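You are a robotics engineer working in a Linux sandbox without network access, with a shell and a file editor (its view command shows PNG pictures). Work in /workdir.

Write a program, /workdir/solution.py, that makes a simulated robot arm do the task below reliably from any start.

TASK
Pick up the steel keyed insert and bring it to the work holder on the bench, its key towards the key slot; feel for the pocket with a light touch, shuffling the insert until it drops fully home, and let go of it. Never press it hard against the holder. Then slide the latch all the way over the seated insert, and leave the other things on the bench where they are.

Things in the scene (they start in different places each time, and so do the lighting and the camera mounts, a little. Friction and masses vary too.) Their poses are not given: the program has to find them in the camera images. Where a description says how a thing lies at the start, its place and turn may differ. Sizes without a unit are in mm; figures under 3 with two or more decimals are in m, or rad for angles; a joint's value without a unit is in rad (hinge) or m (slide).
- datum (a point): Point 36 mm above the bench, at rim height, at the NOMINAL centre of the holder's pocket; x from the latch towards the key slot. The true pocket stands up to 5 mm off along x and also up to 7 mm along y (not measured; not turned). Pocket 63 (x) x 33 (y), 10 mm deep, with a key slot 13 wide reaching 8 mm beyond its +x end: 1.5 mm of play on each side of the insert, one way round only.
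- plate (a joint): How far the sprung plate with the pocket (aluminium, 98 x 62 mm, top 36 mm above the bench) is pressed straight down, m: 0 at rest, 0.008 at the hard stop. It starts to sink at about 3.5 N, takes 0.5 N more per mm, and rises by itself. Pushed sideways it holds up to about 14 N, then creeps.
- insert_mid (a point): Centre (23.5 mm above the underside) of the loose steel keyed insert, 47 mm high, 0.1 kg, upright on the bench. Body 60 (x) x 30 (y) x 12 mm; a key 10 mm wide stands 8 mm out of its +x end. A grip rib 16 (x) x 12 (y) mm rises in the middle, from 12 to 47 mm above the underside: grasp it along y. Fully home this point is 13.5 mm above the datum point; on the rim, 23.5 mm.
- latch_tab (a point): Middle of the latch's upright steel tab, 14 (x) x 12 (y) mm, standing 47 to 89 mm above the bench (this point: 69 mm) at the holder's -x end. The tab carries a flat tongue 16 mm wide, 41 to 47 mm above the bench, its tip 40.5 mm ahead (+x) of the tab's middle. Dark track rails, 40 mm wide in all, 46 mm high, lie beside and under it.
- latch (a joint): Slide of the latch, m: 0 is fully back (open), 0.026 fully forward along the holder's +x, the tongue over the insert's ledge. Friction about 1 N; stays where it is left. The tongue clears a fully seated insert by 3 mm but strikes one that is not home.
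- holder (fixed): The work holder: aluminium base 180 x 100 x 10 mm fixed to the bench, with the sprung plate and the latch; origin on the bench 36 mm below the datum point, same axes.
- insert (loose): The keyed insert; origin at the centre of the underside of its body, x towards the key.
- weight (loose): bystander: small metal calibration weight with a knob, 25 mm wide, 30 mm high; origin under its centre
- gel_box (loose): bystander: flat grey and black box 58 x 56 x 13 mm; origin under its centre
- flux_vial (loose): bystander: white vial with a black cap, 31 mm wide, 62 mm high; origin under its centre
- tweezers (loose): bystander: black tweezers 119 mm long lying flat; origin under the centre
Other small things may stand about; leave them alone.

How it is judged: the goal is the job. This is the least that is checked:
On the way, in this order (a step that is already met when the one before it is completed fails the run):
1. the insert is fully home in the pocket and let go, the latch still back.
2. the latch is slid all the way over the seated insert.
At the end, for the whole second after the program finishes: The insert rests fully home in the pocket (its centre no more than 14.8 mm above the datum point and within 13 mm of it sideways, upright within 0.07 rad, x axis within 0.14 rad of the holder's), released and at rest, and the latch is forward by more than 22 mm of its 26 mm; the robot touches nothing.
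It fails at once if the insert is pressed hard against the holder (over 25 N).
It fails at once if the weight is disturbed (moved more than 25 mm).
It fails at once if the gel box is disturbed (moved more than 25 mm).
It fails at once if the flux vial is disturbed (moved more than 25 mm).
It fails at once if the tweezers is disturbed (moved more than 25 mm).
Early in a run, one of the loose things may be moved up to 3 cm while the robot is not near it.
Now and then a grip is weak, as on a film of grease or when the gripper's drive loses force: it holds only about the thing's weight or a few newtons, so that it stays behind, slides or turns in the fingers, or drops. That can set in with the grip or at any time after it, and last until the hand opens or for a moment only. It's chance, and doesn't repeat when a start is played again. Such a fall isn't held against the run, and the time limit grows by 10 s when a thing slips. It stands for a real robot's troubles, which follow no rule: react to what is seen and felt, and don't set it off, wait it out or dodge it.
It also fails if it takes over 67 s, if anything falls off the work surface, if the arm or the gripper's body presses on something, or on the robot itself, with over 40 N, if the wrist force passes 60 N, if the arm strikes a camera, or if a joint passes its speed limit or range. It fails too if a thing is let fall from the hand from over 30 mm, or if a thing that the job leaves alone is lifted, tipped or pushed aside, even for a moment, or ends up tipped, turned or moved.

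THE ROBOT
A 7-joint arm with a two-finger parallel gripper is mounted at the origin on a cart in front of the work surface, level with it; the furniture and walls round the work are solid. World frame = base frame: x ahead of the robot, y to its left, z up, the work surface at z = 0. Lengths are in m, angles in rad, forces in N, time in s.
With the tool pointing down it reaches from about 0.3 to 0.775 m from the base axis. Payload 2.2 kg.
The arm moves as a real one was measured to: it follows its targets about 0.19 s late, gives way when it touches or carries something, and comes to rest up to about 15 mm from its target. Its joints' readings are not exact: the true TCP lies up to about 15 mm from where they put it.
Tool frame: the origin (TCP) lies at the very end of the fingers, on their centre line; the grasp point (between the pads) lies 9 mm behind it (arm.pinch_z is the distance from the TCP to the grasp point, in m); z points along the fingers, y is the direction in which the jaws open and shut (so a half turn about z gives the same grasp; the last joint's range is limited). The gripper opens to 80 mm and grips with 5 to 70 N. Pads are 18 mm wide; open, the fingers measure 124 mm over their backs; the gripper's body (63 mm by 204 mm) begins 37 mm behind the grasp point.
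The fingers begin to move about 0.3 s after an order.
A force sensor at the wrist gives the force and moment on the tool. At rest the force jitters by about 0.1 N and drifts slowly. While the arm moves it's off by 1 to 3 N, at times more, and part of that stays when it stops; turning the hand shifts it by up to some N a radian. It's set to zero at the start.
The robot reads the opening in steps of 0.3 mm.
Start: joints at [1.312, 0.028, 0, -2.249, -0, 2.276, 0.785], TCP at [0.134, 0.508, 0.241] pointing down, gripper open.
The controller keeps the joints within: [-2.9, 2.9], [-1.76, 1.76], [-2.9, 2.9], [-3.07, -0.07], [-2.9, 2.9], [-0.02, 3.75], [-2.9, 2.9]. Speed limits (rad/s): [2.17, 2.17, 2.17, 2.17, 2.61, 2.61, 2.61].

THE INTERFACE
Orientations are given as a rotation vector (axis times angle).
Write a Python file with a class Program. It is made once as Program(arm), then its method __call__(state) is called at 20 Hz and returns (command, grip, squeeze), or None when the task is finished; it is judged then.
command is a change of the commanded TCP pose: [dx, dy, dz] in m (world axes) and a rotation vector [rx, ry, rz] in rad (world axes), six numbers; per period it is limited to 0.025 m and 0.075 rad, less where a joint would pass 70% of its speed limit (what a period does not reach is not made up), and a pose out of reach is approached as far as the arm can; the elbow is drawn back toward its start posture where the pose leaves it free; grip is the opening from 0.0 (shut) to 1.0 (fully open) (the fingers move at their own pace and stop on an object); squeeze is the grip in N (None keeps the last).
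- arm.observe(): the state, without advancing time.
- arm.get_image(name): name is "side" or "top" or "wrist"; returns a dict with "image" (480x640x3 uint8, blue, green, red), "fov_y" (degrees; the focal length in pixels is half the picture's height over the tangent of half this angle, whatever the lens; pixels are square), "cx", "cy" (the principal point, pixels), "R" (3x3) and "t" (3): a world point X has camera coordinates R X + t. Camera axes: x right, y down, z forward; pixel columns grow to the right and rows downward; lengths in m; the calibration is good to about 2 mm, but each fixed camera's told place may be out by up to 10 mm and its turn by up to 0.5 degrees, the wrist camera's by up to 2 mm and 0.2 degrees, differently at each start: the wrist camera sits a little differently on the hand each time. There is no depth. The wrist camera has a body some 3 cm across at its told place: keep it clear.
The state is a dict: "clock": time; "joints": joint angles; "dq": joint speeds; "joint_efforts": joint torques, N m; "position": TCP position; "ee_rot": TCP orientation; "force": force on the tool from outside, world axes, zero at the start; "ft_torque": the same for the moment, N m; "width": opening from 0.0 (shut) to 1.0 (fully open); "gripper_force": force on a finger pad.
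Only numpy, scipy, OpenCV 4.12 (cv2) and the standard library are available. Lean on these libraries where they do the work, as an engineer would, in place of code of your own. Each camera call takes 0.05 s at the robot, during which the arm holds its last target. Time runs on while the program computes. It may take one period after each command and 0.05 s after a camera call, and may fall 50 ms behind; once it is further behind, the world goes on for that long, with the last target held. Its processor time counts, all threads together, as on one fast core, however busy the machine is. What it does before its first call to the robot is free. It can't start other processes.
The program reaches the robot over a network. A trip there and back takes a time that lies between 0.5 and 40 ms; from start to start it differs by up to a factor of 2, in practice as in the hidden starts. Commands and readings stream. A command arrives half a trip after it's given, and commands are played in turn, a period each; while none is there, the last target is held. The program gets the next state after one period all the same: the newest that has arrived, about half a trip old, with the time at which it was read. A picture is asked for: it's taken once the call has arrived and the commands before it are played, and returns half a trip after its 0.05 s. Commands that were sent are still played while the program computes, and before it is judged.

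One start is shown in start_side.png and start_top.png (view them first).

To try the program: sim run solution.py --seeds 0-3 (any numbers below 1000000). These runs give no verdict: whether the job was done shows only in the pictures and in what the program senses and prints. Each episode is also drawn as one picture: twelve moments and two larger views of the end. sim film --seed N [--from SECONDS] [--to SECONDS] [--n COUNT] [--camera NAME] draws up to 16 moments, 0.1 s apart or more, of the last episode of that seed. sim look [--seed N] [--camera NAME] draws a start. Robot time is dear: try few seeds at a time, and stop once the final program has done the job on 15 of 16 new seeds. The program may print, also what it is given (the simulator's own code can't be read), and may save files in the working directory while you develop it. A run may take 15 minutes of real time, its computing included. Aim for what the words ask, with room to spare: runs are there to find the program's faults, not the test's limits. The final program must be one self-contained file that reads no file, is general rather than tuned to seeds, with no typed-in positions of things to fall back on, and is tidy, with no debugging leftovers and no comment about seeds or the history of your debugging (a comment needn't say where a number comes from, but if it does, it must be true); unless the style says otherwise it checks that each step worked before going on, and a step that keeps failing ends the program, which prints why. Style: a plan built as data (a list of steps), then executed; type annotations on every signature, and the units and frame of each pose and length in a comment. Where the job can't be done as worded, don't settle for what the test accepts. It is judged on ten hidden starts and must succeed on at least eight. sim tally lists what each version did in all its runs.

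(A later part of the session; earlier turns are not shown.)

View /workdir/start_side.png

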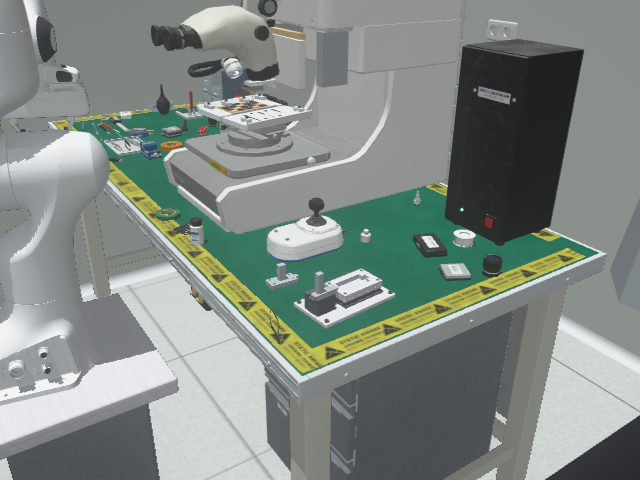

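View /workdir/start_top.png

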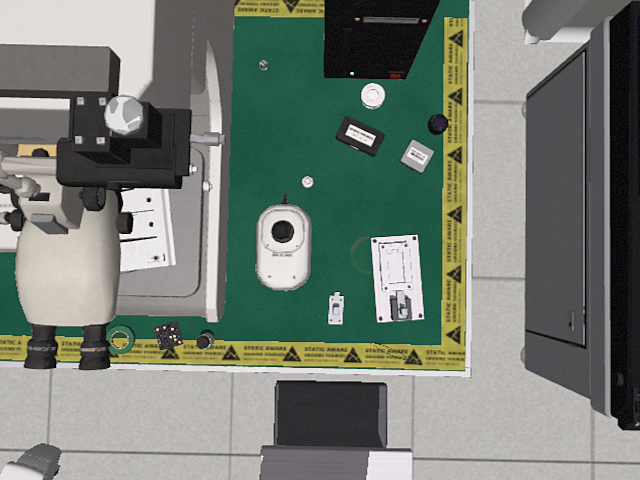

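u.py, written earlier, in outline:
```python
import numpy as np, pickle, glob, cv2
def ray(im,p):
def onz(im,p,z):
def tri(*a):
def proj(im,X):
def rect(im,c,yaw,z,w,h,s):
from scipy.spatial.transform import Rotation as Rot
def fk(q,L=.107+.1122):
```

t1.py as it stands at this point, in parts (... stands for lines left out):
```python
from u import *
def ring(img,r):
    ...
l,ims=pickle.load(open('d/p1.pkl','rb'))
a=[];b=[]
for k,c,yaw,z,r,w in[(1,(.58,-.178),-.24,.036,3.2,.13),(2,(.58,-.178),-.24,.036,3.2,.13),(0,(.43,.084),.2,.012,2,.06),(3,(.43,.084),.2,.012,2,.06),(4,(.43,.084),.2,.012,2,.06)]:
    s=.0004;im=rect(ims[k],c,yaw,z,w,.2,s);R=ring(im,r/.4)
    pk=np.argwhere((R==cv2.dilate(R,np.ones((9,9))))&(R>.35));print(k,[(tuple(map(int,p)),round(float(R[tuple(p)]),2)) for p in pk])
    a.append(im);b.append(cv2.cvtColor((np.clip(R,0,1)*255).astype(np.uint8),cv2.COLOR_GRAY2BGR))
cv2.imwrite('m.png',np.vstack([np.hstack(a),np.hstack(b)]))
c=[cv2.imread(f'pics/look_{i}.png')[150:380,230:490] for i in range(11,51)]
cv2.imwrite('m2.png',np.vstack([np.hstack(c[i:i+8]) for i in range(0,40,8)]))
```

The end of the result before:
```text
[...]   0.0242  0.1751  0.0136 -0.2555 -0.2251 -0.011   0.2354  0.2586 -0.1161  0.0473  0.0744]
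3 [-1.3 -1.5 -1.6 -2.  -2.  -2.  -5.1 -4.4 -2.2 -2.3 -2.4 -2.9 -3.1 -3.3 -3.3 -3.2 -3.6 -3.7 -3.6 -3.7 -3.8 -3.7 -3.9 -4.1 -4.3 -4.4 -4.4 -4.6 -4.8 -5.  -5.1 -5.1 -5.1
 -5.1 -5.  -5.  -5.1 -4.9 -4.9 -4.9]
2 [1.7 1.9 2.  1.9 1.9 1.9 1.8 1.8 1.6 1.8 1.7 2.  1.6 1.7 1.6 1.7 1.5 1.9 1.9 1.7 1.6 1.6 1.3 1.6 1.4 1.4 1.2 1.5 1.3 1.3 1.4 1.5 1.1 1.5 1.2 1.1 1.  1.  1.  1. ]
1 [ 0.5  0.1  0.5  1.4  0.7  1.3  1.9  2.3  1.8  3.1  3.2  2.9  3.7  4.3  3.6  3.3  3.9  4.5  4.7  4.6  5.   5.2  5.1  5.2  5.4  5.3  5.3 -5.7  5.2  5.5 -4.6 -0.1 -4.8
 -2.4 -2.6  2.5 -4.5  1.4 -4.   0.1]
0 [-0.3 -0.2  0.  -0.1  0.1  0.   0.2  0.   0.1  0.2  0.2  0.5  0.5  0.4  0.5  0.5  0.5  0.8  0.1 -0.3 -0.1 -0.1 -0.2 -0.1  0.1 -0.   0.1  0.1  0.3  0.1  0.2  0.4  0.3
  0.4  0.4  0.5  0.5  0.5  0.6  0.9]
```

```bash
cd /workdir; cat > solution.py <<'E'
"""Seat the keyed insert in the work holder, then slide the latch over it.

The top camera finds both parts roughly. The wrist camera measures them from the dark round marks
they carry, and the wrist force guides every move that can touch something. The job is the list
PLAN near the end of the file, which Program executes.

Units: lengths m, angles rad, forces N, times s. Frames:
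  world   the robot's base as its joint readings place it: x ahead, y left, z up, bench at z = 0
  tool    origin at the TCP, z along the fingers, y across the jaws, x towards the wrist camera
  insert  origin in the middle of the body's underside, x towards the key, z up
  pocket  origin in the middle of the true pocket at rim height, x towards the key slot, z up
  datum   like pocket, but at the pocket's nominal place, so fixed to the base and the latch
"""
from __future__ import annotations

from collections import Counter, deque
from collections.abc import Callable, Generator, Sequence
from dataclasses import dataclass
from itertools import combinations
from typing import Any

import cv2
import numpy as np
from scipy.optimize import least_squares
from scipy.spatial.transform import Rotation

Array = np.ndarray
Vector = Sequence[float] | Array
State = dict[str, Any]
Motion = Generator[None, None, None]  # yields once per control period

PERIOD = 0.05  # s
FULL_OPENING = 0.080  # m between the pads

# The parts.
RIM_HEIGHT = 0.036  # m, world z of the plate's top
POCKET_DEPTH = 0.010  # m
BODY_HEIGHT = 0.012  # m, insert z of the body's top
RIB_WIDTH = 0.012  # m along insert y
KEY_CENTRE = 0.034  # m, insert x of the middle of the key
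TAB_BACK = -0.090  # m, datum x of the tab's rear face with the latch open
LATCH_TRAVEL = 0.026  # m along datum x
PAD_HALF_WIDTH = 0.009  # m along tool x

# The handling.
LOOK_HEIGHT = 0.115  # m, world z of the TCP for looking and free travel: clears the latch tab
CARRY_HEIGHT = 0.058  # m, world z of the carried insert's underside: low, in case it drops
CARRY_SIDE = 0.080  # m, |pocket y| of the waypoint that keeps the carried insert off the tab
GRASP_HEIGHT = 0.020  # m, insert z of the TCP in the grasp
PUSH_HEIGHT = 0.036  # m, datum z of the TCP while it pushes the tab
OPENING = 0.044  # m between the pads when they stand round the rib
SQUEEZE = 40.0  # N
TOUCH = 3.0  # N, the light touch: less than it takes to sink the plate
BUMP = 8.0  # N, ends a move that should touch nothing
LATCH_PUSH = 5.0  # N, tells the latch's end stop from its friction
SLIP = 0.002  # m, a shift of the insert in the tool frame that counts as a slip
MAX_FAILURES = 4  # of any one step


class StepFailed(Exception):
    """A step's check did not pass; the message says why."""


# ---------------------------------------------------------------------------------------- geometry

@dataclass(frozen=True)
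class Pose:
    """A frame within a parent frame: origin p (m) and orientation r."""

    p: Array
    r: Rotation

    @staticmethod
    def level(p: Vector, yaw: float = 0.0) -> Pose:
        """The frame at p (m), turned by yaw (rad) about the parent's z."""
        return Pose(np.array(p, float), Rotation.from_rotvec([0.0, 0.0, yaw]))

    @property
    def yaw(self) -> float:
        """Heading of the x axis about the parent's z, rad."""
        x_axis = self.r.apply([1.0, 0.0, 0.0])
        return float(np.arctan2(x_axis[1], x_axis[0]))

    @property
    def tilt(self) -> float:
        """Angle between the z axis and the parent's, rad."""
        return float(np.arccos(np.clip(self.r.as_matrix()[2, 2], -1.0, 1.0)))

    def __matmul__(self, child: Pose) -> Pose:
        return Pose(self.apply(child.p), self.r * child.r)

    def inverse(self) -> Pose:
        return Pose(-self.r.inv().apply(self.p), self.r.inv())

    def apply(self, points: Vector) -> Array:
        """Points of this frame in the parent frame, m."""
        return self.r.apply(points) + self.p

    def moved(self, twist: Array) -> Pose:
        """This pose after a shift (m) and a rotation vector (rad), both in the parent's axes."""
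        return Pose(self.p + twist[:3], Rotation.from_rotvec(twist[3:]) * self.r)

    def twist_to(self, other: Pose) -> Array:
        """The twist for which moved() gives the other pose."""
        return np.r_[other.p - self.p, (other.r * self.r.inv()).as_rotvec()]

    def at_height(self, z: float) -> Pose:
        """This pose with its origin at the parent's z (m)."""
        return Pose(np.r_[self.p[:2], z], self.r)

    def levelled(self) -> Pose:
        return Pose.level(self.p, self.yaw)


def hand_at(frame: Pose, point: Vector) -> Pose:
    """World pose of the tool with its TCP at a point of frame (m), pointing down that frame's z."""
    return frame @ Pose(np.array(point, float), Rotation.from_rotvec([np.pi, 0.0, 0.0]))


# ------------------------------------------------------------------------------------------ vision

@dataclass(frozen=True)
class Marks:
    """Dark round marks on a level face of a part."""

    centres: tuple[tuple[float, float], ...]  # m, x and y in the part's frame
    height: float  # m, z in the part's frame
    radius: float  # m


# The marks' places were measured in wrist pictures.
INSERT_MARKS = Marks(((0.022, 0.009), (0.022, -0.009), (-0.022, 0.009), (-0.022, -0.009)), BODY_HEIGHT, 0.002)
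INSERT_FRONT_MARKS = Marks(INSERT_MARKS.centres[:2], BODY_HEIGHT, 0.002)  # those the fingers never hide
PLATE_MARKS = Marks(((0.046, 0.024), (0.046, -0.024), (-0.040, 0.024), (-0.040, -0.024)), 0.0, 0.0032)  # pocket
BASE_SCREWS = Marks(((0.062, 0.042), (0.062, -0.042)), -0.024, 0.0038)  # datum frame, the front pair

Box = tuple[float, float, float, float]  # x from, x to, y from, y to; m in the part's frame
HOLDER_OUTLINE: tuple[Box, ...] = ((-0.110, 0.070, -0.050, 0.050),)  # datum frame
HOLDER_DARK: tuple[Box, ...] = ((-0.103, -0.043, -0.020, 0.020),)  # the latch rails
INSERT_OUTLINE: tuple[Box, ...] = ((-0.030, 0.030, -0.015, 0.015), (0.030, 0.038, -0.005, 0.005))


class View:
    """A picture, with the world pose of the camera that took it."""

    def __init__(self, shot: dict[str, Any]) -> None:
        self.image = shot["image"]
        focal = self.image.shape[0] / 2 / np.tan(np.radians(shot["fov_y"]) / 2)  # pixels
        self.matrix = np.array([[focal, 0.0, shot["cx"]], [0.0, focal, shot["cy"]], [0.0, 0.0, 1.0]])
        self.to_camera = Pose(np.array(shot["t"], float), Rotation.from_matrix(shot["R"]))
        self.camera = self.to_camera.inverse()

    def project(self, points: Array) -> Array:
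        """Pixels of world points (m)."""
        rays = self.to_camera.apply(points) @ self.matrix.T
        return rays[:, :2] / rays[:, 2:]

    def plan_view(self, plane: Pose, half: float, step: float) -> Array:
        """The square of +-half (m) about plane's origin: columns along its x, rows along its y, step m apart."""
        corner = self.to_camera @ plane @ Pose.level([-half, -half, 0.0])
        homography = self.matrix @ np.c_[corner.r.as_matrix()[:, :2] * step, corner.p]
        size = round(2 * half / step) + 1
        return cv2.warpPerspective(self.image, homography, (size, size), flags=cv2.INTER_CUBIC | cv2.WARP_INVERSE_MAP)


def greyness(image: Array) -> Array:
    """1 on grey things such as metal, 0 on the green mat and its yellow tape, in light or shadow."""
    blue, green, red = cv2.split(image.astype(np.float32))
    colour = (green - np.minimum(blue, red)) / (green + 5.0)
    return np.clip((0.27 - colour) / 0.14, 0.0, 1.0)


def find_outline(view: View, outline: Sequence[Box], dark: Sequence[Box], height: float) -> Pose:
    """Rough world pose, at z = height (m), of the grey part within reach that best fits an outline."""
    step, half, border = 0.0025, 0.35, 5  # m per cell, m, cells
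    area = Pose.level([0.55, 0.0, height])  # middle of the arm's reach over the bench
    image = view.plan_view(area, half, step)
    grey = greyness(image)
    light = np.log(cv2.cvtColor(image, cv2.COLOR_BGR2GRAY).astype(np.float32) + 10.0)
    cells = round(np.abs(outline).max() * 1.15 / step) + border + 2
    y, x = np.mgrid[-cells:cells + 1, -cells:cells + 1] * step

    def paint(boxes: Sequence[Box], yaw: float) -> Array:
        along, across = x * np.cos(yaw) + y * np.sin(yaw), y * np.cos(yaw) - x * np.sin(yaw)
        inside = [(along > x0) & (along < x1) & (across > y0) & (across < y1) for x0, x1, y0, y1 in boxes]
        return np.any(inside, axis=0).astype(np.float32)

    def contrast(channel: Array, high: Array, low: Array) -> Array:
        return cv2.filter2D(channel, -1, high / high.sum() - low / low.sum())

    brush = cv2.getStructuringElement(cv2.MORPH_ELLIPSE, (2 * border - 1,) * 2)
    best_score, best = -np.inf, area
    for yaw in np.linspace(-np.pi, np.pi, 36, endpoint=False):
        part = paint(outline, yaw)
        score = contrast(grey, part - cv2.erode(part, brush), cv2.dilate(part, brush) - part)
        if dark:
            patch = paint(dark, yaw)
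            score += 0.5 * np.minimum(contrast(light, part - patch, patch), 0.6)
        _, top, _, cell = cv2.minMaxLoc(score)
        if top > best_score:
            best_score, best = top, area @ Pose.level([*(np.array(cell) * step - half), 0.0], yaw)
    return best


def find_discs(image: Array, radius: float) -> tuple[Array, Array]:
    """Centres (column + i row) and strengths (0 to 1) of dark discs of a radius (cells) on grey.

    Only the direction of the gradient counts, so a disc shows equally well in light and in shadow.
    """
    light = np.log(cv2.cvtColor(image, cv2.COLOR_BGR2GRAY).astype(np.float32) + 8.0)
    gy, gx = np.gradient(cv2.GaussianBlur(light, (0, 0), 1.0))
    norm = np.sqrt(gx * gx + gy * gy + 0.04 ** 2)
    cells = round(radius) + 4
    y, x = np.mgrid[-cells:cells + 1, -cells:cells + 1]
    distance = np.maximum(np.hypot(x, y), 1e-6)
    ring = np.exp(-0.5 * (distance - radius) ** 2)
    ring /= ring.sum() * distance
    response = cv2.filter2D(gx / norm, -1, ring * x) + cv2.filter2D(gy / norm, -1, ring * y)
    on_grey = cv2.blur(greyness(image), (2 * cells + 1,) * 2) > 0.7
    peaks = (response == cv2.dilate(response, np.ones((7, 7)))) & (response > 0.5) & on_grey
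    rows, cols = np.nonzero(np.pad(peaks[1:-1, 1:-1], 1))
    strongest = np.argsort(-response[rows, cols])[:24]
    rows, cols = rows[strongest], cols[strongest]
    peak = response[rows, cols]

    def vertex(before: Array, after: Array) -> Array:
        return 0.5 * (after - before) / (2 * peak - before - after + 1e-9)

    return (cols + vertex(response[rows, cols - 1], response[rows, cols + 1])
            + 1j * (rows + vertex(response[rows - 1, cols], response[rows + 1, cols]))), peak


@dataclass(frozen=True)
class Sighting:
    """Marks of one part, recognised in a view."""

    view: View
    points: Array  # m, in the part's frame
    pixels: Array
    start: Pose  # world pose that roughly fits them

    def fit(self, tilt_spread: float = 0.01) -> Pose:
        """World pose of the part, its tilt held to that of start within about tilt_spread (rad)."""
        pixel_noise = 0.3

        def residuals(twist: Array) -> Array:
            seen = self.view.project(self.start.moved(twist).apply(self.points))
            return np.r_[(seen - self.pixels).ravel() / pixel_noise, twist[3:5] / tilt_spread]

        return self.start.moved(least_squares(residuals, np.zeros(6), method="lm", x_scale="jac").x)


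def sight(view: View, marks: Marks, guess: Pose, reach: float, turn: float, at_least: int) -> Sighting | None:
    """Look for at_least of a part's marks within reach (m) and turn (rad) of its guessed world pose."""
    step, tolerance = 0.0004, 0.002  # m
    model = np.array([complex(*centre) for centre in marks.centres])
    half = round((np.abs(model).max() + reach + 3 * marks.radius) / step) * step
    plane = guess @ Pose.level([0.0, 0.0, marks.height])
    cells, strengths = find_discs(view.plan_view(plane, half, step), marks.radius / step)
    discs = cells * step - half * (1 + 1j)  # m in the plane, x + iy

    best_score, best = 0.0, None
    for a, b in combinations(range(len(model)), 2):
        gains = (discs[:, None] - discs[None, :]) / (model[a] - model[b])  # scale and turn per pair of discs
        shifts = discs[:, None] - gains * model[a]
        plausible = (np.abs(np.abs(gains) - 1) < 0.2) & (np.abs(np.angle(gains)) < turn) & (np.abs(shifts) < reach)
        for gain, shift in zip(gains[plausible], shifts[plausible]):
            misses = np.abs((gain * model + shift)[:, None] - discs[None, :])
            found = misses.min(axis=1) < tolerance
            matches = misses.argmin(axis=1)[found]
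            score = (strengths[matches] - 0.4).sum()
            if found.sum() >= at_least and strengths[matches].mean() > 0.65 and score > best_score:
                best_score, best = score, (gain, shift, found, matches)
    if best is None:
        return None
    gain, shift, found, matches = best
    points = np.c_[model.real, model.imag, np.full(len(model), marks.height)][found]
    pixels = view.project(plane.apply(np.c_[discs.real, discs.imag, np.zeros(len(discs))][matches]))
    return Sighting(view, points, pixels, guess @ Pose.level([shift.real, shift.imag, 0.0], np.angle(gain)))


def see_loose_insert(view: View, guess: Pose) -> Pose | None:
    """World pose of the insert standing, or leaning, near guess; its key on the side guess has it if not seen."""
    sighting = sight(view, INSERT_MARKS, guess.levelled(), reach=0.07, turn=np.pi / 2, at_least=3)
    if sighting is None:
        return None
    insert = sighting.fit(tilt_spread=0.15)
    if insert.tilt < 0.1 or len(sighting.points) < 4:
        insert = sighting.fit()
    ahead, behind = (greyness(view.plan_view(insert @ Pose.level([x, 0.0, BODY_HEIGHT]), 0.002, 0.001)).mean()
                     for x in (KEY_CENTRE, -KEY_CENTRE))
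    return insert @ Pose.level([0.0, 0.0, 0.0], np.pi) if behind > ahead + 0.5 else insert


# ------------------------------------------------------------------------------------------- robot

class Robot:
    """The arm under a pose loop that works off its joints' friction, and the moves built on it."""

    LAG = 0.24  # s by which the readings trail the reference
    GAIN, INTEGRAL_GAIN = 0.7, 4.0  # 1, 1/s
    BIAS_LIMIT = np.repeat([0.020, 0.08], 3)  # m, rad
    STEP_LIMIT = (0.024, 0.07)  # m, rad per period
    PRESS_GAIN = 0.004  # m/s per N

    def __init__(self, arm: Any) -> None:
        self.arm = arm
        self.forces: deque[Array] = deque(maxlen=6)
        self.force_zero = np.zeros(3)  # N, world axes
        self.sense(arm.observe())
        self.camera_mount = self.tool.inverse() @ View(arm.get_image("wrist")).camera  # tool frame
        self.reference = self.tool  # world: where the tool should go
        self.expected = self.tool  # world: the reference, delayed like the arm
        self.commanded = self.tool  # world: the sum of the commands sent
        self.bias = np.zeros(6)  # m and rad, world axes: the loop's integral
        self.press: float | None = None  # N; if set, height follows this downward force instead
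        self.opening = FULL_OPENING  # m

    def sense(self, state: State) -> None:
        self.tool = Pose(np.array(state["position"]), Rotation.from_rotvec(state["ee_rot"]))  # world
        self.width = state["width"] * FULL_OPENING  # m
        self.forces.append(np.array(state["force"]))

    @property
    def force(self) -> Array:
        """Force on the tool since the last tare, N, world axes."""
        return np.mean(list(self.forces)[-2:], axis=0) - self.force_zero

    def tare(self) -> None:
        self.force_zero = np.mean(self.forces, axis=0)

    def command(self) -> Array:
        """The change of the commanded pose for this period: m and rad, world axes."""
        if self.press is not None:
            self.reference = self.reference.at_height(self.tool.p[2])
            self.expected = self.expected.at_height(self.tool.p[2])
            rise = self.PRESS_GAIN * max(self.force[2] - self.press, -self.press) * PERIOD
            self.bias[2] = self.commanded.p[2] + rise - self.tool.p[2]
        error = self.tool.twist_to(self.expected)
        self.expected = self.expected.moved(self.expected.twist_to(self.reference) * PERIOD / self.LAG)
        self.bias = np.clip(self.bias + self.INTEGRAL_GAIN * PERIOD * error, -self.BIAS_LIMIT, self.BIAS_LIMIT)
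        change = self.commanded.twist_to(self.reference.moved(self.GAIN * error + self.bias))
        change /= max(1.0, *(np.linalg.norm(change.reshape(2, 3), axis=1) / self.STEP_LIMIT))
        self.commanded = self.commanded.moved(change)
        return change

    def look(self) -> View:
        return View(self.arm.get_image("wrist"))

    def tool_in(self, view: View) -> Pose:
        """World pose of the tool at the moment of a wrist picture."""
        return view.camera @ self.camera_mount.inverse()

    def halt(self) -> None:
        """Stay where the tool is now, and stop leaning on anything."""
        self.press = None
        self.reference = self.expected = self.tool
        self.bias = np.zeros(6)

    def wait(self, duration: float) -> Motion:
        for _ in range(round(duration / PERIOD)):
            yield

    def move(self, goal: Pose, speed: float = 0.2) -> Motion:
        """Lead the tool in a straight line to a world pose at a mean speed (m/s); fails on a bump."""
        start = self.reference
        twist = start.twist_to(goal)
        duration = max(np.linalg.norm(twist[:3]) / speed, np.linalg.norm(twist[3:]) / 0.7) + 0.2
        self.tare()
        for share in np.linspace(0.0, 1.0, round(duration / PERIOD) + 1)[1:]:
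            self.reference = start.moved(twist * share ** 2 * (3 - 2 * share))
            yield
            if self.force @ twist[:3] < -BUMP * np.linalg.norm(twist[:3]):
                raise StepFailed("the hand met something in its way")

    def settle(self, tolerance: float, patience: float = 1.5) -> Motion:
        """Wait up to patience (s) for the tool to be within tolerance (m) of the reference."""
        lever = 0.06  # m at which an angle counts as a distance
        steady = 0
        for _ in range(round(patience / PERIOD)):
            yield
            error = self.tool.twist_to(self.reference)
            miss = max(np.linalg.norm(error[:3]), abs(error[5]) * lever)
            steady = steady + 1 if miss < tolerance else 0
            if steady == 3:
                return
        if miss > 0.008:
            raise StepFailed(f"the arm stopped {miss * 1e3:.0f} mm short of its goal")

    def rise(self, height: float) -> Motion:
        """Go straight up until the TCP is at world z = height (m), unless it is there already."""
        if self.reference.p[2] < height - 0.002:
            yield from self.move(self.reference.at_height(height), speed=0.12)

    def set_fingers(self, opening: float) -> Motion:
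        """Order an opening (m) and wait until the fingers have reached it or stopped on something."""
        self.opening = opening
        yield from self.wait(0.45)
        for _ in range(round(1.5 / PERIOD)):
            before = self.width
            yield from self.wait(0.1)
            if abs(self.width - before) < 0.0005:
                return


# -------------------------------------------------------------------------------------------- steps

class Job:
    """What is known of the scene, and the steps that act on it."""

    def __init__(self, robot: Robot) -> None:
        self.robot = robot
        self.datum: Pose  # world
        self.pocket: Pose  # world
        self.insert: Pose  # world, where it was last seen or let go
        self.held: Pose | None = None  # the insert in the tool frame, while it is gripped

    @property
    def holding(self) -> bool:
        return self.held is not None and self.robot.width > RIB_WIDTH / 2

    @property
    def home(self) -> Pose:
        """World pose of the fully seated insert."""
        return self.pocket @ Pose.level([0.0, 0.0, -POCKET_DEPTH])

    @property
    def underside(self) -> float:
        """World z of the held insert's origin, m."""
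        return float(self.robot.tool.apply(self.held.p)[2])

    def look_down_on(self, part: Pose, extra_height: float = 0.0) -> Motion:
        """Bring the wrist camera straight over a world pose, extra_height (m) above its usual level."""
        robot = self.robot
        goal = hand_at(part.levelled(), [0.0, 0.0, 0.0]) @ Pose.level([*-robot.camera_mount.p[:2], 0.0])
        yield from robot.rise(LOOK_HEIGHT)
        yield from robot.move(goal.at_height(LOOK_HEIGHT + extra_height), speed=0.25)
        yield from robot.settle(0.004)

    def while_held(self, motion: Motion) -> Motion:
        """Run a motion, failing as soon as the fingers close on nothing."""
        for _ in motion:
            yield
            if not self.holding:
                raise StepFailed("the insert slipped out of the fingers")

    def see_held(self, view: View) -> float:
        """Update the insert's pose in the tool frame from a wrist view; returns how far it has shifted, m."""
        tool = self.robot.tool_in(view)
        sighting = sight(view, INSERT_FRONT_MARKS, tool @ self.held, reach=0.016, turn=0.12, at_least=2)
        if sighting is None:
            raise StepFailed("the insert is not where the fingers should hold it")
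        before, self.held = self.held, tool.inverse() @ sighting.fit(tilt_spread=0.002)
        return float(np.linalg.norm(self.held.p - before.p))

    def see_pocket(self, view: View) -> None:
        """Update the pocket's world pose, if the wrist view shows enough of the plate."""
        sighting = sight(view, PLATE_MARKS, self.pocket, reach=0.012, turn=0.06, at_least=2)
        if sighting is not None:
            self.pocket = sighting.fit().levelled()

    def survey(self) -> Motion:
        view = View(self.robot.arm.get_image("top"))
        self.datum = find_outline(view, HOLDER_OUTLINE, HOLDER_DARK, height=0.015).at_height(RIM_HEIGHT)
        self.insert = find_outline(view, INSERT_OUTLINE, (), height=BODY_HEIGHT).at_height(0.0)
        self.robot.opening = OPENING
        yield

    def measure_holder(self) -> Motion:
        yield from self.look_down_on(self.datum)
        view = self.robot.look()
        plate = sight(view, PLATE_MARKS, self.datum, reach=0.04, turn=0.5, at_least=4)
        if plate is None:
            raise StepFailed("the plate's marks are not in view")
        self.pocket = plate.fit().levelled()
        screws = sight(view, BASE_SCREWS, self.pocket, reach=0.014, turn=0.05, at_least=2)
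        if screws is None:
            raise StepFailed("the base's screws are not in view")
        self.datum = Pose(screws.start.p, self.pocket.r)

    def find_insert(self) -> Motion:
        for extra_height in (0.0, 0.04, 0.09):
            yield from self.look_down_on(self.insert, extra_height)
            seen = see_loose_insert(self.robot.look(), self.insert)
            if seen is not None:
                self.insert = seen
                return
        raise StepFailed("no standing insert is in view")

    def grasp(self) -> Motion:
        robot = self.robot
        above = hand_at(self.insert, [0.0, 0.0, 0.062])
        if robot.tool.p[2] > above.p[2] and np.linalg.norm(self.insert.p[:2] - self.datum.p[:2]) < 0.12:
            yield from robot.move(above.at_height(robot.reference.p[2]))  # over the latch tab first
        yield from robot.move(above)
        yield from robot.settle(0.003)
        yield from robot.move(hand_at(self.insert, [0.0, 0.0, GRASP_HEIGHT]), speed=0.06)
        yield from robot.settle(0.001)
        yield from robot.set_fingers(0.0)
        if abs(robot.width - RIB_WIDTH) > 0.003:
            raise StepFailed(f"the fingers closed to {robot.width * 1e3:.0f} mm, not on the rib")
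        pitch = (robot.tool.r.inv() * self.insert.r).as_matrix()[0, 2]  # the pads square up roll and yaw
        self.held = hand_at(Pose.level([0.0, 0.0, 0.0]), [0.0, 0.0, GRASP_HEIGHT]).inverse()
        self.held = self.held.moved(np.array([0.0, 0.0, 0.0, 0.0, -pitch, 0.0]))
        self.see_held(robot.look())

    def lift(self) -> Motion:
        robot = self.robot
        raised = self.insert.levelled().at_height(CARRY_HEIGHT)
        yield from self.while_held(robot.move(raised @ self.held.inverse(), speed=0.07))
        yield from self.while_held(robot.wait(0.2))
        if self.see_held(robot.look()) > SLIP:
            raise StepFailed("the insert slid in the fingers")

    def carry(self) -> Motion:
        robot = self.robot
        side = self.pocket.inverse().apply(robot.tool.p)[1]
        for y in ([np.copysign(CARRY_SIDE, side), 0.0] if abs(side) > CARRY_SIDE / 2 else [0.0]):
            waypoint = (self.pocket @ Pose.level([0.0, y, 0.0])).at_height(CARRY_HEIGHT)
            yield from self.while_held(robot.move(waypoint @ self.held.inverse(), speed=0.18))
        yield from self.while_held(robot.settle(0.002))

    def line_up(self) -> Motion:
        """Measure insert and pocket in one picture, so that the camera's and the arm's errors cancel."""
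        robot = self.robot
        view = robot.look()
        self.see_held(view)
        self.see_pocket(view)
        above = self.pocket @ Pose.level([0.0, 0.0, 0.008])
        yield from self.while_held(robot.move(above @ self.held.inverse(), speed=0.03))
        yield from self.while_held(robot.settle(0.0008))

    def feel_for_pocket(self) -> Motion:
        """Bear down lightly; while the rim carries the insert, shuffle it in a widening spiral."""
        robot = self.robot
        centre = robot.reference
        shuffled, borne = 0.0, 0.0  # s spent shuffling; s for which the insert has been carried
        give = np.zeros(2)  # m, world x and y, yielded to sideways force
        robot.tare()
        robot.press = TOUCH
        for _ in range(round(12.0 / PERIOD)):
            yield
            if not self.holding:
                raise StepFailed("the insert slipped out of the fingers")
            depth = self.pocket.p[2] - self.underside
            borne = borne + PERIOD if robot.force[2] > 0.6 * TOUCH else 0.0
            if depth > POCKET_DEPTH - 0.003 and borne > 0.4:
                return
            if depth > POCKET_DEPTH + 0.010:
                break
            if borne > 0.0 and (depth < 0.003 or borne > 0.6):
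                shuffled += PERIOD
            phase = 2 * np.pi * shuffled / 1.3
            radius = min(0.0009 * shuffled, 0.006)  # m
            sideways = robot.force[:2]
            give += 0.002 * PERIOD * (sideways - np.clip(sideways, -3.0, 3.0))
            offset = radius * np.array([np.cos(phase), np.sin(phase)]) + give
            robot.reference = centre.moved(np.r_[offset, 0.0, 0.0, 0.0, 4.0 * radius * np.sin(0.6 * phase)])
        raise StepFailed("the insert did not drop into the pocket")

    def let_go(self) -> Motion:
        robot = self.robot
        robot.press = None
        self.insert = robot.tool @ self.held
        self.held = None
        yield from robot.set_fingers(OPENING)
        if robot.width < OPENING - 0.005:
            raise StepFailed("the fingers did not open")

    def check_seat(self) -> Motion:
        yield from self.look_down_on(self.pocket)
        view = self.robot.look()
        self.see_pocket(view)
        seen = see_loose_insert(view, self.home)
        if seen is None:
            raise StepFailed("the insert is not in view on the holder")
        self.insert = seen
        off = self.home.inverse() @ seen
        if off.p[2] > 0.002 or np.abs(off.p[:2]).max() > 0.003 or off.tilt > 0.07 or abs(off.yaw) > 0.1:
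            raise StepFailed(f"the insert is not home, but off by {np.round(off.p * 1e3, 1)} mm")

    def slide_latch(self) -> Motion:
        """Push the tab from behind with shut fingers until it stops, and check how far that was."""
        robot = self.robot
        touching = TAB_BACK - PAD_HALF_WIDTH  # m, datum x of the TCP at the open latch
        behind = hand_at(self.datum, [touching - 0.010, 0.0, PUSH_HEIGHT])
        robot.opening = 0.0
        yield from robot.rise(LOOK_HEIGHT)
        yield from robot.move(behind.at_height(LOOK_HEIGHT))
        yield from robot.settle(0.003)
        yield from robot.move(behind, speed=0.08)
        yield from robot.settle(0.002)
        robot.tare()
        for advance in np.arange(0.0, LATCH_TRAVEL + 0.025, 0.018 * PERIOD):
            robot.reference = behind @ Pose.level([advance, 0.0, 0.0])
            yield
            stopped = self.datum.r.inv().apply(robot.force)[0] < -LATCH_PUSH
            if stopped:
                break
        travel = self.datum.inverse().apply(robot.tool.p)[0] - touching
        robot.halt()
        yield from robot.move(robot.tool @ Pose.level([-0.012, 0.0, 0.0]), speed=0.04)
        if not stopped or abs(travel - LATCH_TRAVEL) > 0.005:
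            raise StepFailed(f"the latch's end stop was not felt; the push ended at {travel * 1e3:.0f} mm")

    def withdraw(self) -> Motion:
        yield from self.robot.rise(LOOK_HEIGHT)
        yield from self.robot.settle(0.005)

    def recover(self) -> Motion:
        """After a failure: stand a held insert on whatever is under it, open the hand and rise clear."""
        robot = self.robot
        if robot.press is None and self.holding:
            robot.halt()
            yield from robot.wait(0.4)
            robot.tare()
            while self.holding and robot.force[2] < 0.6 * TOUCH and self.underside > -0.015:
                robot.reference = robot.reference.moved(np.array([0.0, 0.0, -0.03 * PERIOD, 0.0, 0.0, 0.0]))
                yield
        robot.halt()
        if self.held is not None:
            over_plate = np.abs(self.pocket.inverse().apply(robot.tool.p)[:2]).max() < 0.05
            self.insert = (robot.tool @ self.held).at_height(self.pocket.p[2] if over_plate else 0.0)
            self.held = None
            yield from robot.set_fingers(OPENING)
        elif robot.width > RIB_WIDTH / 2:
            yield from robot.set_fingers(OPENING)
        yield from robot.rise(LOOK_HEIGHT)
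        robot.opening = OPENING


# --------------------------------------------------------------------------------------------- plan

@dataclass(frozen=True)
class Step:
    name: str
    action: Callable[[Job], Motion]  # raises StepFailed if its check does not pass
    retry_from: str  # the step at which to go on after a failure


PLAN: list[Step] = [
    Step("survey", Job.survey, retry_from="survey"),
    Step("measure holder", Job.measure_holder, retry_from="measure holder"),
    Step("find insert", Job.find_insert, retry_from="find insert"),
    Step("grasp", Job.grasp, retry_from="find insert"),
    Step("lift", Job.lift, retry_from="find insert"),
    Step("carry", Job.carry, retry_from="find insert"),
    Step("line up", Job.line_up, retry_from="find insert"),
    Step("feel for pocket", Job.feel_for_pocket, retry_from="find insert"),
    Step("let go", Job.let_go, retry_from="check seat"),
    Step("check seat", Job.check_seat, retry_from="find insert"),
    Step("slide latch", Job.slide_latch, retry_from="slide latch"),
    Step("withdraw", Job.withdraw, retry_from="withdraw"),
]


def execute(plan: Sequence[Step], job: Job) -> Motion:
    """Run the steps in turn; recover from a failure and retry, or give up if a step keeps failing."""
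    names = [step.name for step in plan]
    failures: Counter[str] = Counter()
    index = 0
    while index < len(plan):
        step = plan[index]
        try:
            yield from step.action(job)
            index += 1
            continue
        except StepFailed as reason:
            print(f"'{step.name}' failed: {reason}")
        failures[step.name] += 1
        try:
            yield from job.recover()
        except StepFailed as reason:
            print(f"Giving up, the hand cannot get clear: {reason}")
            return
        if failures[step.name] == MAX_FAILURES:
            print(f"Giving up: '{step.name}' failed {MAX_FAILURES} times")
            return
        index = names.index(step.retry_from)
    print("Done: the insert is home and the latch is over it")


class Program:
    def __init__(self, arm: Any) -> None:
        self.robot = Robot(arm)
        self.run = execute(PLAN, Job(self.robot))

    def __call__(self, state: State) -> tuple[Array, float, float] | None:
        self.robot.sense(state)
        try:
            next(self.run)
        except StopIteration:
            return None
        return self.robot.command(), self.robot.opening / FULL_OPENING, SQUEEZE
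E
cat > hooks.py <<'E'

# ---- development logging (not part of the solution)
import pickle, time, sys
np.set_printoptions(precision=2,suppress=True,linewidth=200)
LOG=dict(t=[],ims=[],ev=[])
def _say(*a): print(f"{LOG['t'][-1][0]['clock'] if LOG['t'] else 0:5.1f}",*a)
def _f(p): return f"{p.p*1e3} y{p.yaw:.3f} t{min(p.tilt,np.pi-p.tilt):.3f}"
def _wrap(s):
    def a(job):
        LOG['ev'].append((len(LOG['t']),s.name))
        yield from s.action(job)
        r=job.robot;x=''
        if s.name=='survey': x=_f(job.datum)+' '+_f(job.insert)
        if s.name=='measure holder': x=_f(job.pocket)+f' off {(job.datum.inverse()@job.pocket).p*1e3}'
        if s.name=='find insert': x=_f(job.insert)
        if s.name in('grasp','lift'): x=_f(job.held)+f' w{r.width*1e3:.1f}'
        if s.name in('line up','feel for pocket'): x=_f(job.home.inverse()@r.tool@job.held)+f' F{r.force} held {job.held.p*1e3}'
        if s.name=='check seat': x=_f(job.home.inverse()@job.insert)
        if s.name=='slide latch':
            i=LOG['ev'][-1][0];x=max((job.datum.inverse().apply(l[0]['position'])[0]-TAB_BACK+PAD_HALF_WIDTH)*1e3 for l in LOG['t'][-40:])
        if x!='' : _say(s.name,x)
    return Step(s.name,a,s.retry_from)
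PLAN[:]=[_wrap(s) for s in PLAN]
class _Arm:
    def __init__(s,a): s.a=a
    def observe(s): return s.a.observe()
    def get_image(s,n):
        im=s.a.get_image(n);LOG['ims'].append((len(LOG['t']),n,im));return im
_P=Program
class Program(_P):
    def __init__(s,arm):
        super().__init__(_Arm(arm)); s.fn=f'd/run_{time.time():.3f}.pkl'
    def __call__(s,st):
        r=s.robot;LOG['t'].append((st,r.reference.p,r.reference.r.as_rotvec(),r.commanded.p,r.force_zero))
        o=super().__call__(st)
        if o is None or 66.0<st['clock']<66.06: pickle.dump(LOG,open(s.fn,'wb'));print(s.fn)
        return o
E
cat > t3.py <<'E'
from u import *
import time, solution as S
o=pickle.load(open(glob.glob('d/start*')[0],'rb'));c=[]
for i in list(range(1,9))+list(range(11,51)):
    sh=dict(o['top']);sh['image']=cv2.imread(f'pics/look_{i}.png');v=S.View(sh);t=time.process_time()
    h=S.find_outline(v,S.HOLDER_OUTLINE,S.HOLDER_DARK,.015);n=S.find_outline(v,S.INSERT_OUTLINE,(),.012);t=time.process_time()-t
    im=sh['image'].copy()
    for p in(h,n):
        a,b=v.project(p.apply([[0,0,0],[.06,0,0]])).round().astype(int);cv2.arrowedLine(im,tuple(a),tuple(b),(0,0,255),2)
    c.append(im[170:370,250:480])
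print(t);cv2.imwrite('m.png',np.vstack([np.hstack(c[i:i+8]) for i in range(0,48,8)]))
l,ims=pickle.load(open('d/p1.pkl','rb'))
for k in(0,3,4,5):
    t=time.process_time();p=S.see_loose_insert(S.View(ims[k]),S.Pose.level([.43,.084,0],.2));print(p and (p.p,p.yaw,p.tilt),time.process_time()-t)
for k in(1,2):
    v=S.View(ims[k]);p=S.sight(v,S.PLATE_MARKS,S.Pose.level([.59,-.18,.036],-.2),.04,.5,4).fit();print(p.p,p.yaw,p.tilt,p.inverse().apply(S.sight(v,S.BASE_SCREWS,p.levelled(),.014,.05,2).start.p))
E
python3 t3.py
```

View /workdir/m.png

```text
2.536865812000002
(array([0.4312, 0.0718, 0.0032]), 0.27811392862176365, 0.00010252430120799352) 0.24950691699999084
(array([0.434, 0.058, 0.004]), 0.27754550213790613, 0.0011978068002352956) 0.1741167330000053
(array([0.4332, 0.0602, 0.003 ]), 0.2848302816749692, 0.00398727871711759) 0.18157045599997446
(array([0.4333, 0.0603, 0.0031]), 0.2851097958364637, 0.0039072448810694846) 0.17971430500000452
[ 0.5934 -0.1828  0.0412] -0.20340775193478036 0.007862789183512391 [ 0.0004 -0.0066 -0.    ]
[ 0.5938 -0.1812  0.041 ] -0.2013618535123071 0.012002229391833083 [ 0.0006 -0.0067 -0.0001]
```

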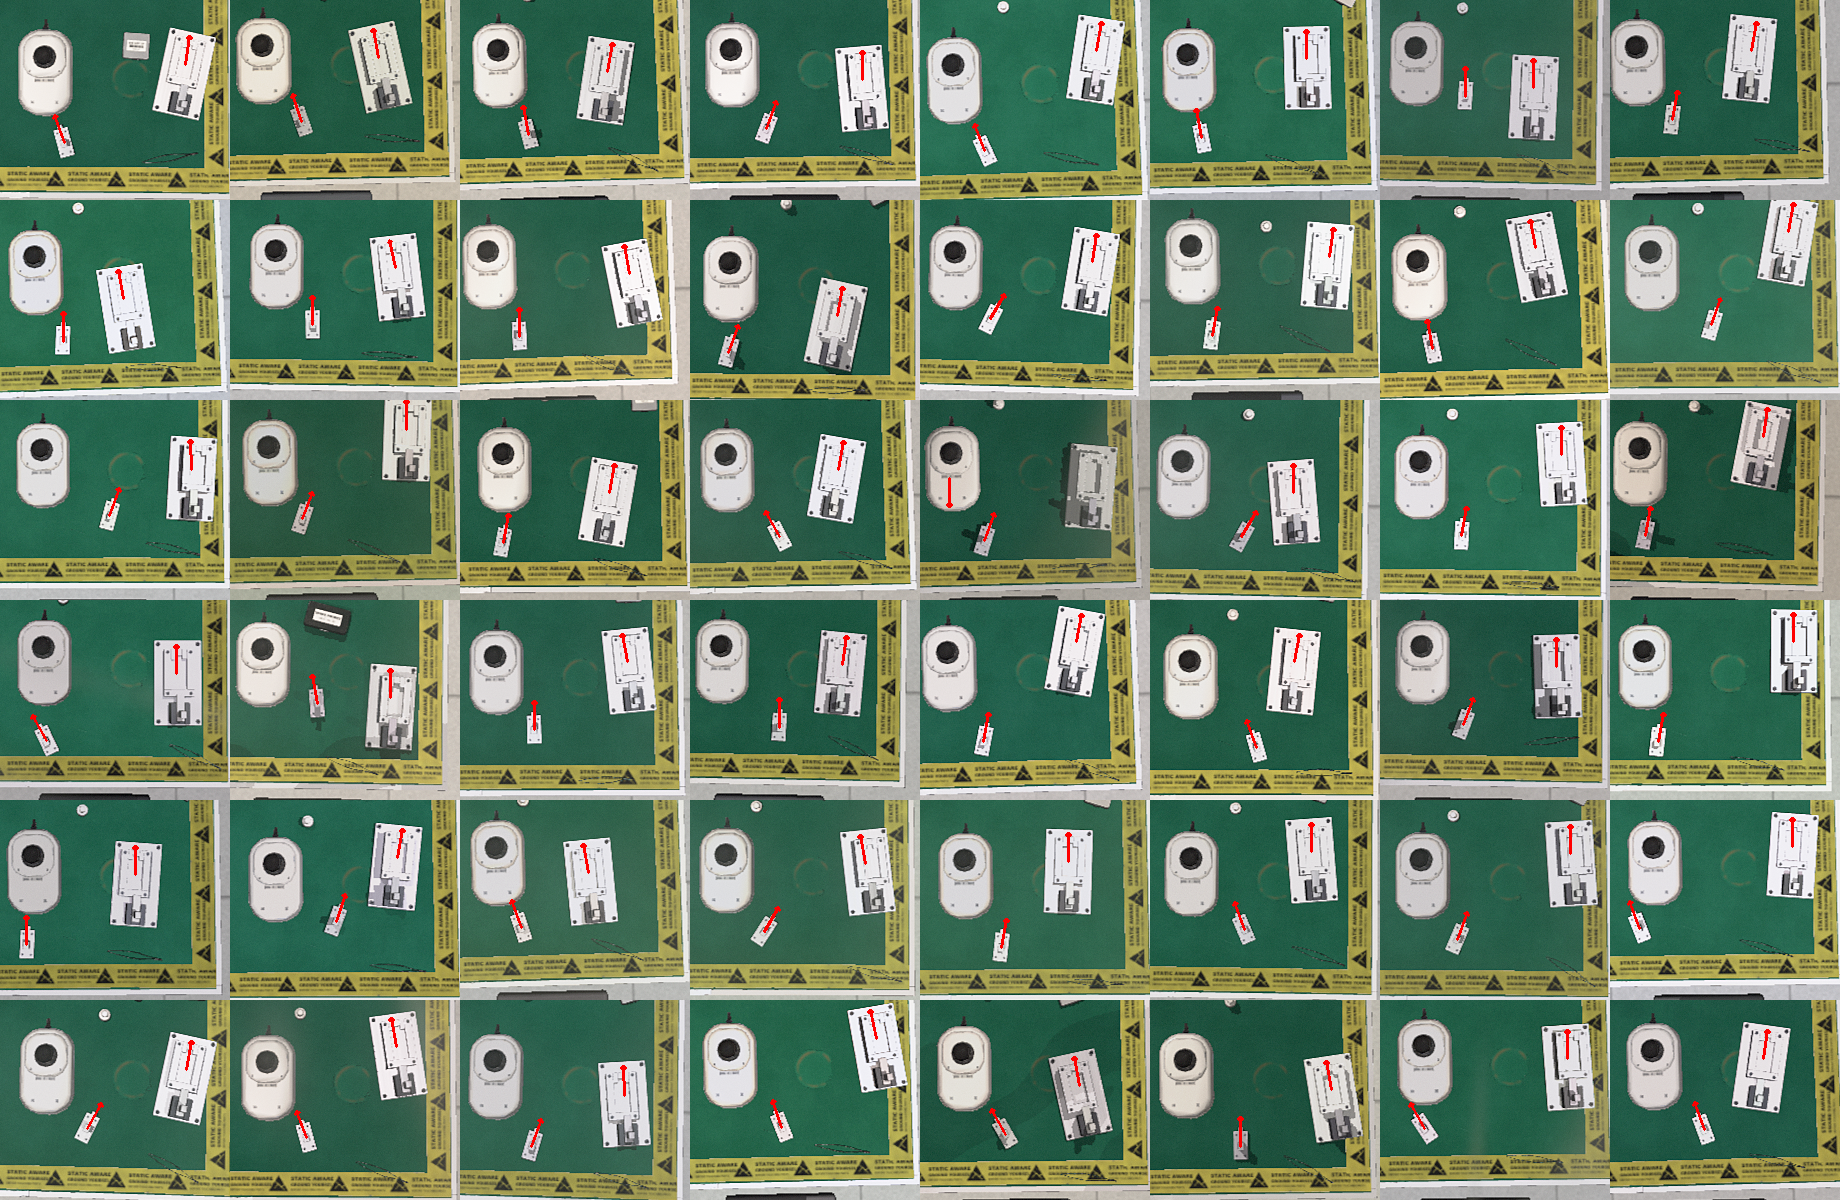

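```bash
cd /workdir; python3 - <<'E'
s=open('solution.py').read()
a=s.index('def find_outline');b=s.index('def find_discs')
s=s[:a]+'''def find_outline(view: View, outline: Sequence[Box], dark: Sequence[Box], height: float) -> list[Pose]:
    """Rough world poses, at z = height (m), of the grey things within reach that fit an outline, best first."""
    extent = np.abs(outline).max()  # m
    step, half, border = 0.0016 + extent / 45, 0.33, 4  # m per cell, m, cells
    area = Pose.level([0.55, 0.0, height])  # middle of the arm's reach over the bench
    image = view.plan_view(area, half, step)
    grey = greyness(image)
    light = np.log(cv2.cvtColor(image, cv2.COLOR_BGR2GRAY).astype(np.float32) + 10.0)
    cells = round(1.15 * extent / step) + border
    y, x = np.mgrid[-cells:cells + 1, -cells:cells + 1] * step

    def paint(boxes: Sequence[Box], yaw: float) -> Array:
        along, across = x * np.cos(yaw) + y * np.sin(yaw), y * np.cos(yaw) - x * np.sin(yaw)
        inside = [(along > x0) & (along < x1) & (across > y0) & (across < y1) for x0, x1, y0, y1 in boxes]
        return np.any(inside, axis=0).astype(np.float32)

    def contrast(channel: Array, high: Array, low: Array) -> Array:
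        return cv2.filter2D(channel, -1, high / high.sum() - low / low.sum())

    brush = cv2.getStructuringElement(cv2.MORPH_ELLIPSE, (2 * border - 1,) * 2)
    yaws = np.linspace(-np.pi, np.pi, 36, endpoint=False)
    scores = []
    for yaw in yaws:
        part = paint(outline, yaw)
        exposure = np.maximum(0.7 - cv2.GaussianBlur(part, (0, 0), 1.5 * border), 0.0)  # greatest at corners
        score = contrast(grey, part * exposure ** 2, cv2.dilate(part, brush) - part)
        if dark:
            patch = paint(dark, yaw)
            score += 0.5 * np.minimum(contrast(light, part - patch, patch), 0.3)
        scores.append(score)
    best, best_yaw = np.max(scores, axis=0), yaws[np.argmax(scores, axis=0)]
    candidates = []
    for _ in range(MAX_FAILURES):
        col, row = cv2.minMaxLoc(best)[3]
        candidates.append(area @ Pose.level([col * step - half, row * step - half, 0.0], best_yaw[row, col]))
        cv2.circle(best, (col, row), round(extent / step), -1.0, cv2.FILLED)
    return candidates


'''+s[b:]
s=s.replace('''PERIOD = 0.05  # s''','''cv2.setNumThreads(1)  # the time of all threads counts, so more of them only add overhead

PERIOD = 0.05  # s''')
open('solution.py','w').write(s)
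E
sed -i 's/,\.015);n=/,.015)[0];n=/; s/(),\.012);/(),.012)[0];/' t3.py
sed 's/        col, row = cv2.minMaxLoc(best)\[3\]/        col, row = cv2.minMaxLoc(best)[3]; SC.append(best.max())/; s/^PERIOD/SC=[]\nPERIOD/' solution.py > sol_dbg.py
sed -i 's/import time, solution as S/import time, sol_dbg as S/' t3.py
cat >> t3.py <<'E'
sc=np.array(S.SC).reshape(48,2,4);print(np.sort(sc[:,:,0]-sc[:,:,1],axis=0)[:6],sc[:,:,0].min(0),sc[:,:,1].max(0))
print(onz(ims[0],(199,38),.04),onz(ims[3],(257,68),.04),onz(ims[4],(206,19),.04))
E
python3 t3.py
```

View /workdir/m.png

```text
1.953421942999995
(array([0.4312, 0.0718, 0.0032]), 0.27811392862176365, 0.00010252430120799352) 0.1720160890000102
(array([0.434, 0.058, 0.004]), 0.27754550213790613, 0.0011978068002352956) 0.15054550600000027
(array([0.4332, 0.0602, 0.003 ]), 0.2848302816749692, 0.00398727871711759) 0.15432203200001027
(array([0.4333, 0.0603, 0.0031]), 0.2851097958364637, 0.0039072448810694846) 0.1535541979999948
[ 0.5934 -0.1828  0.0412] -0.20340775193478036 0.007862789183512391 [ 0.0004 -0.0066 -0.    ]
[ 0.5938 -0.1812  0.041 ] -0.2013618535123071 0.012002229391833083 [ 0.0006 -0.0067 -0.0001]
[[0.1856 0.1273]
 [0.196  0.1336]
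 [0.2043 0.1868]
 [0.2065 0.1945]
 [0.2283 0.2024]
 [0.2293 0.212 ]] [0.6834 0.7644] [0.6588 0.6471]
[0.5167 0.1421 0.04  ] [0.5149 0.1437 0.04  ] [0.5154 0.1486 0.04  ]
```

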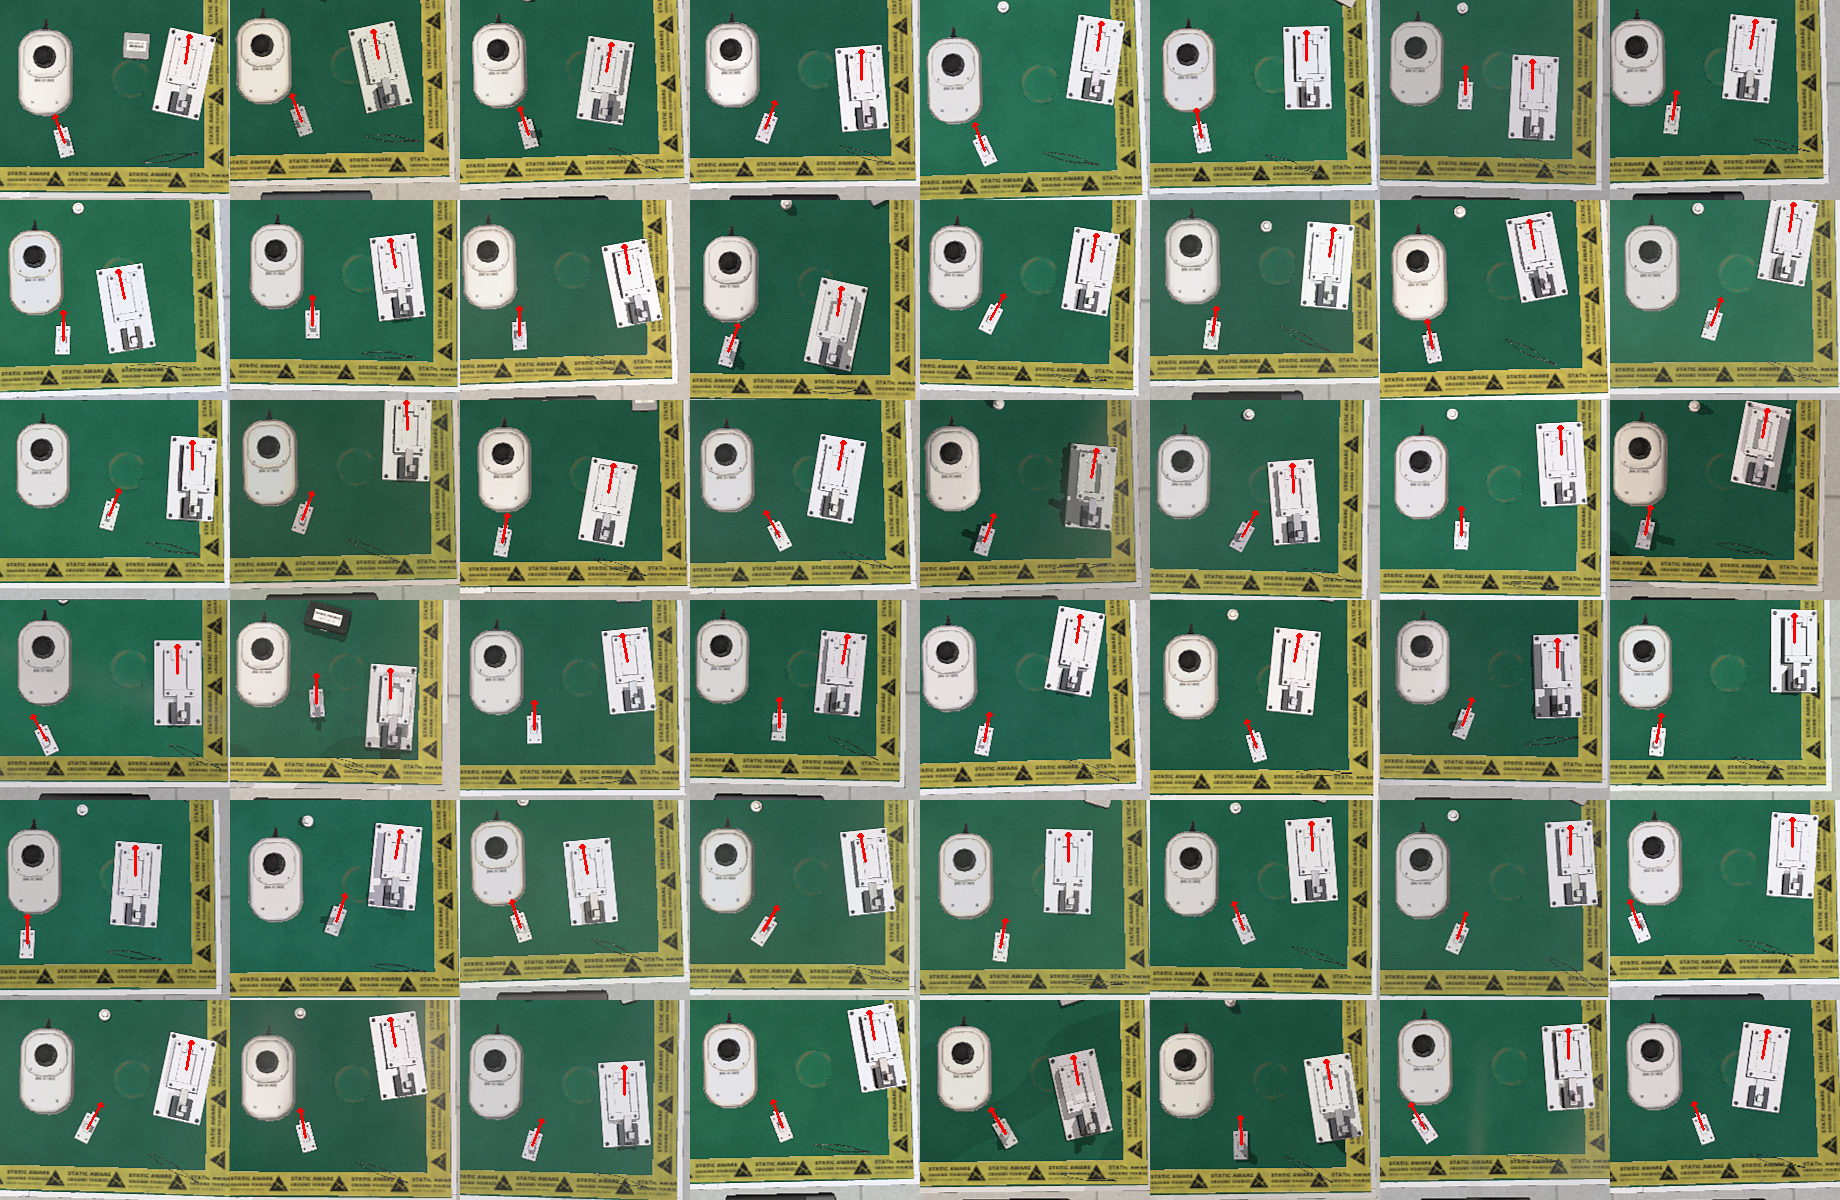

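```bash
cd /workdir; python3 - <<'E'
s=open('solution.py').read()
s=s.replace('''height: float) -> list[Pose]:
    """Rough world poses, at z = height (m), of the grey things within reach that fit an outline, best first."""''','''height: float) -> Pose:
    """Rough world pose, at z = height (m), of the grey thing within reach that best fits an outline."""''')
s=s.replace('''    yaws = np.linspace(-np.pi, np.pi, 36, endpoint=False)
    scores = []
    for yaw in yaws:
''','''    best_score, best = -np.inf, area
    for yaw in np.linspace(-np.pi, np.pi, 36, endpoint=False):
''')
a=s.index('        scores.append(score)');b=s.index('def find_discs')
s=s[:a]+'''        _, top, _, cell = cv2.minMaxLoc(score)
        if top > best_score:
            best_score, best = top, area @ Pose.level([*(np.array(cell) * step - half), 0.0], yaw)
    return best


'''+s[b:]
s=s.replace("return cv2.filter2D(channel, -1, high / high.sum() - low / low.sum())","""padded = cv2.copyMakeBorder(channel, *[cells] * 4, cv2.BORDER_REPLICATE)
        return cv2.matchTemplate(padded, high / high.sum() - low / low.sum(), cv2.TM_CCORR)""")
s=s.replace('''        yield from robot.settle(0.003)
        yield from robot.move(hand_at(self.insert, [0.0, 0.0, GRASP_HEIGHT]), speed=0.06)
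''','''        yield from robot.settle(0.003)
        sighting = sight(robot.look(), INSERT_MARKS, self.insert, reach=0.008, turn=0.1, at_least=2)
        if sighting is None:
            raise StepFailed("the insert is no longer where it was seen")
        self.insert = sighting.fit(tilt_spread=0.005)
        yield from robot.move(hand_at(self.insert, [0.0, 0.0, GRASP_HEIGHT]), speed=0.06)
''')
open('solution.py','w').write(s)
E
python3 - <<'E'
from u import *
import solution as S, cProfile
o=pickle.load(open(glob.glob('d/start*')[0],'rb'));v=S.View(o['top'])
cProfile.run("print(S.find_outline(v,S.HOLDER_OUTLINE,S.HOLDER_DARK,.015).p,S.find_outline(v,S.INSERT_OUTLINE,(),.012).p)",'pr')
import pstats;pstats.Stats('pr').sort_stats('tottime').print_stats(4)
E
cat solution.py hooks.py > dev.py; sim run dev.py --seeds 0
```

```text
[ 0.5961 -0.1723  0.015 ] [0.4302 0.0831 0.012 ]
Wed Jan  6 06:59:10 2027    pr

         2541 function calls (2535 primitive calls) in 0.142 seconds

   Ordered by: internal time
   List reduced from 111 to 4 due to restriction <4>

   ncalls  tottime  percall  cumtime  percall filename:lineno(function)
      108    0.098    0.001    0.098    0.001 {matchTemplate}
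      108    0.007    0.000    0.010    0.000 /workdir/solution.py:186(paint)
       72    0.006    0.000    0.006    0.000 {GaussianBlur}
        2    0.005    0.002    0.141    0.070 /workdir/solution.py:175(find_outline)


seed 0: ran (9.62 s, 0.21 s of it while the program computed)
  peaks (forces smoothed over 0.04 s; joint_speed as a share of its limit): {'wrist_N': 0.99, 'joint_speed': 0.34}
  printed:
      0.3 survey [ 596.13 -172.27   36.  ] y-0.175 t0.000 [430.22  83.11   0.  ] y0.349 t0.000
    'measure holder' failed: the plate's marks are not in view
    'measure holder' failed: the plate's marks are not in view
    'measure holder' failed: the plate's marks are not in view
    'measure holder' failed: the plate's marks are not in view
    Giving up: 'measure holder' failed 4 times
    d/run_1799218769.775.pkl
seed 0 drawn, picture: /workdir/pics/film_3_0.png
1 run
```

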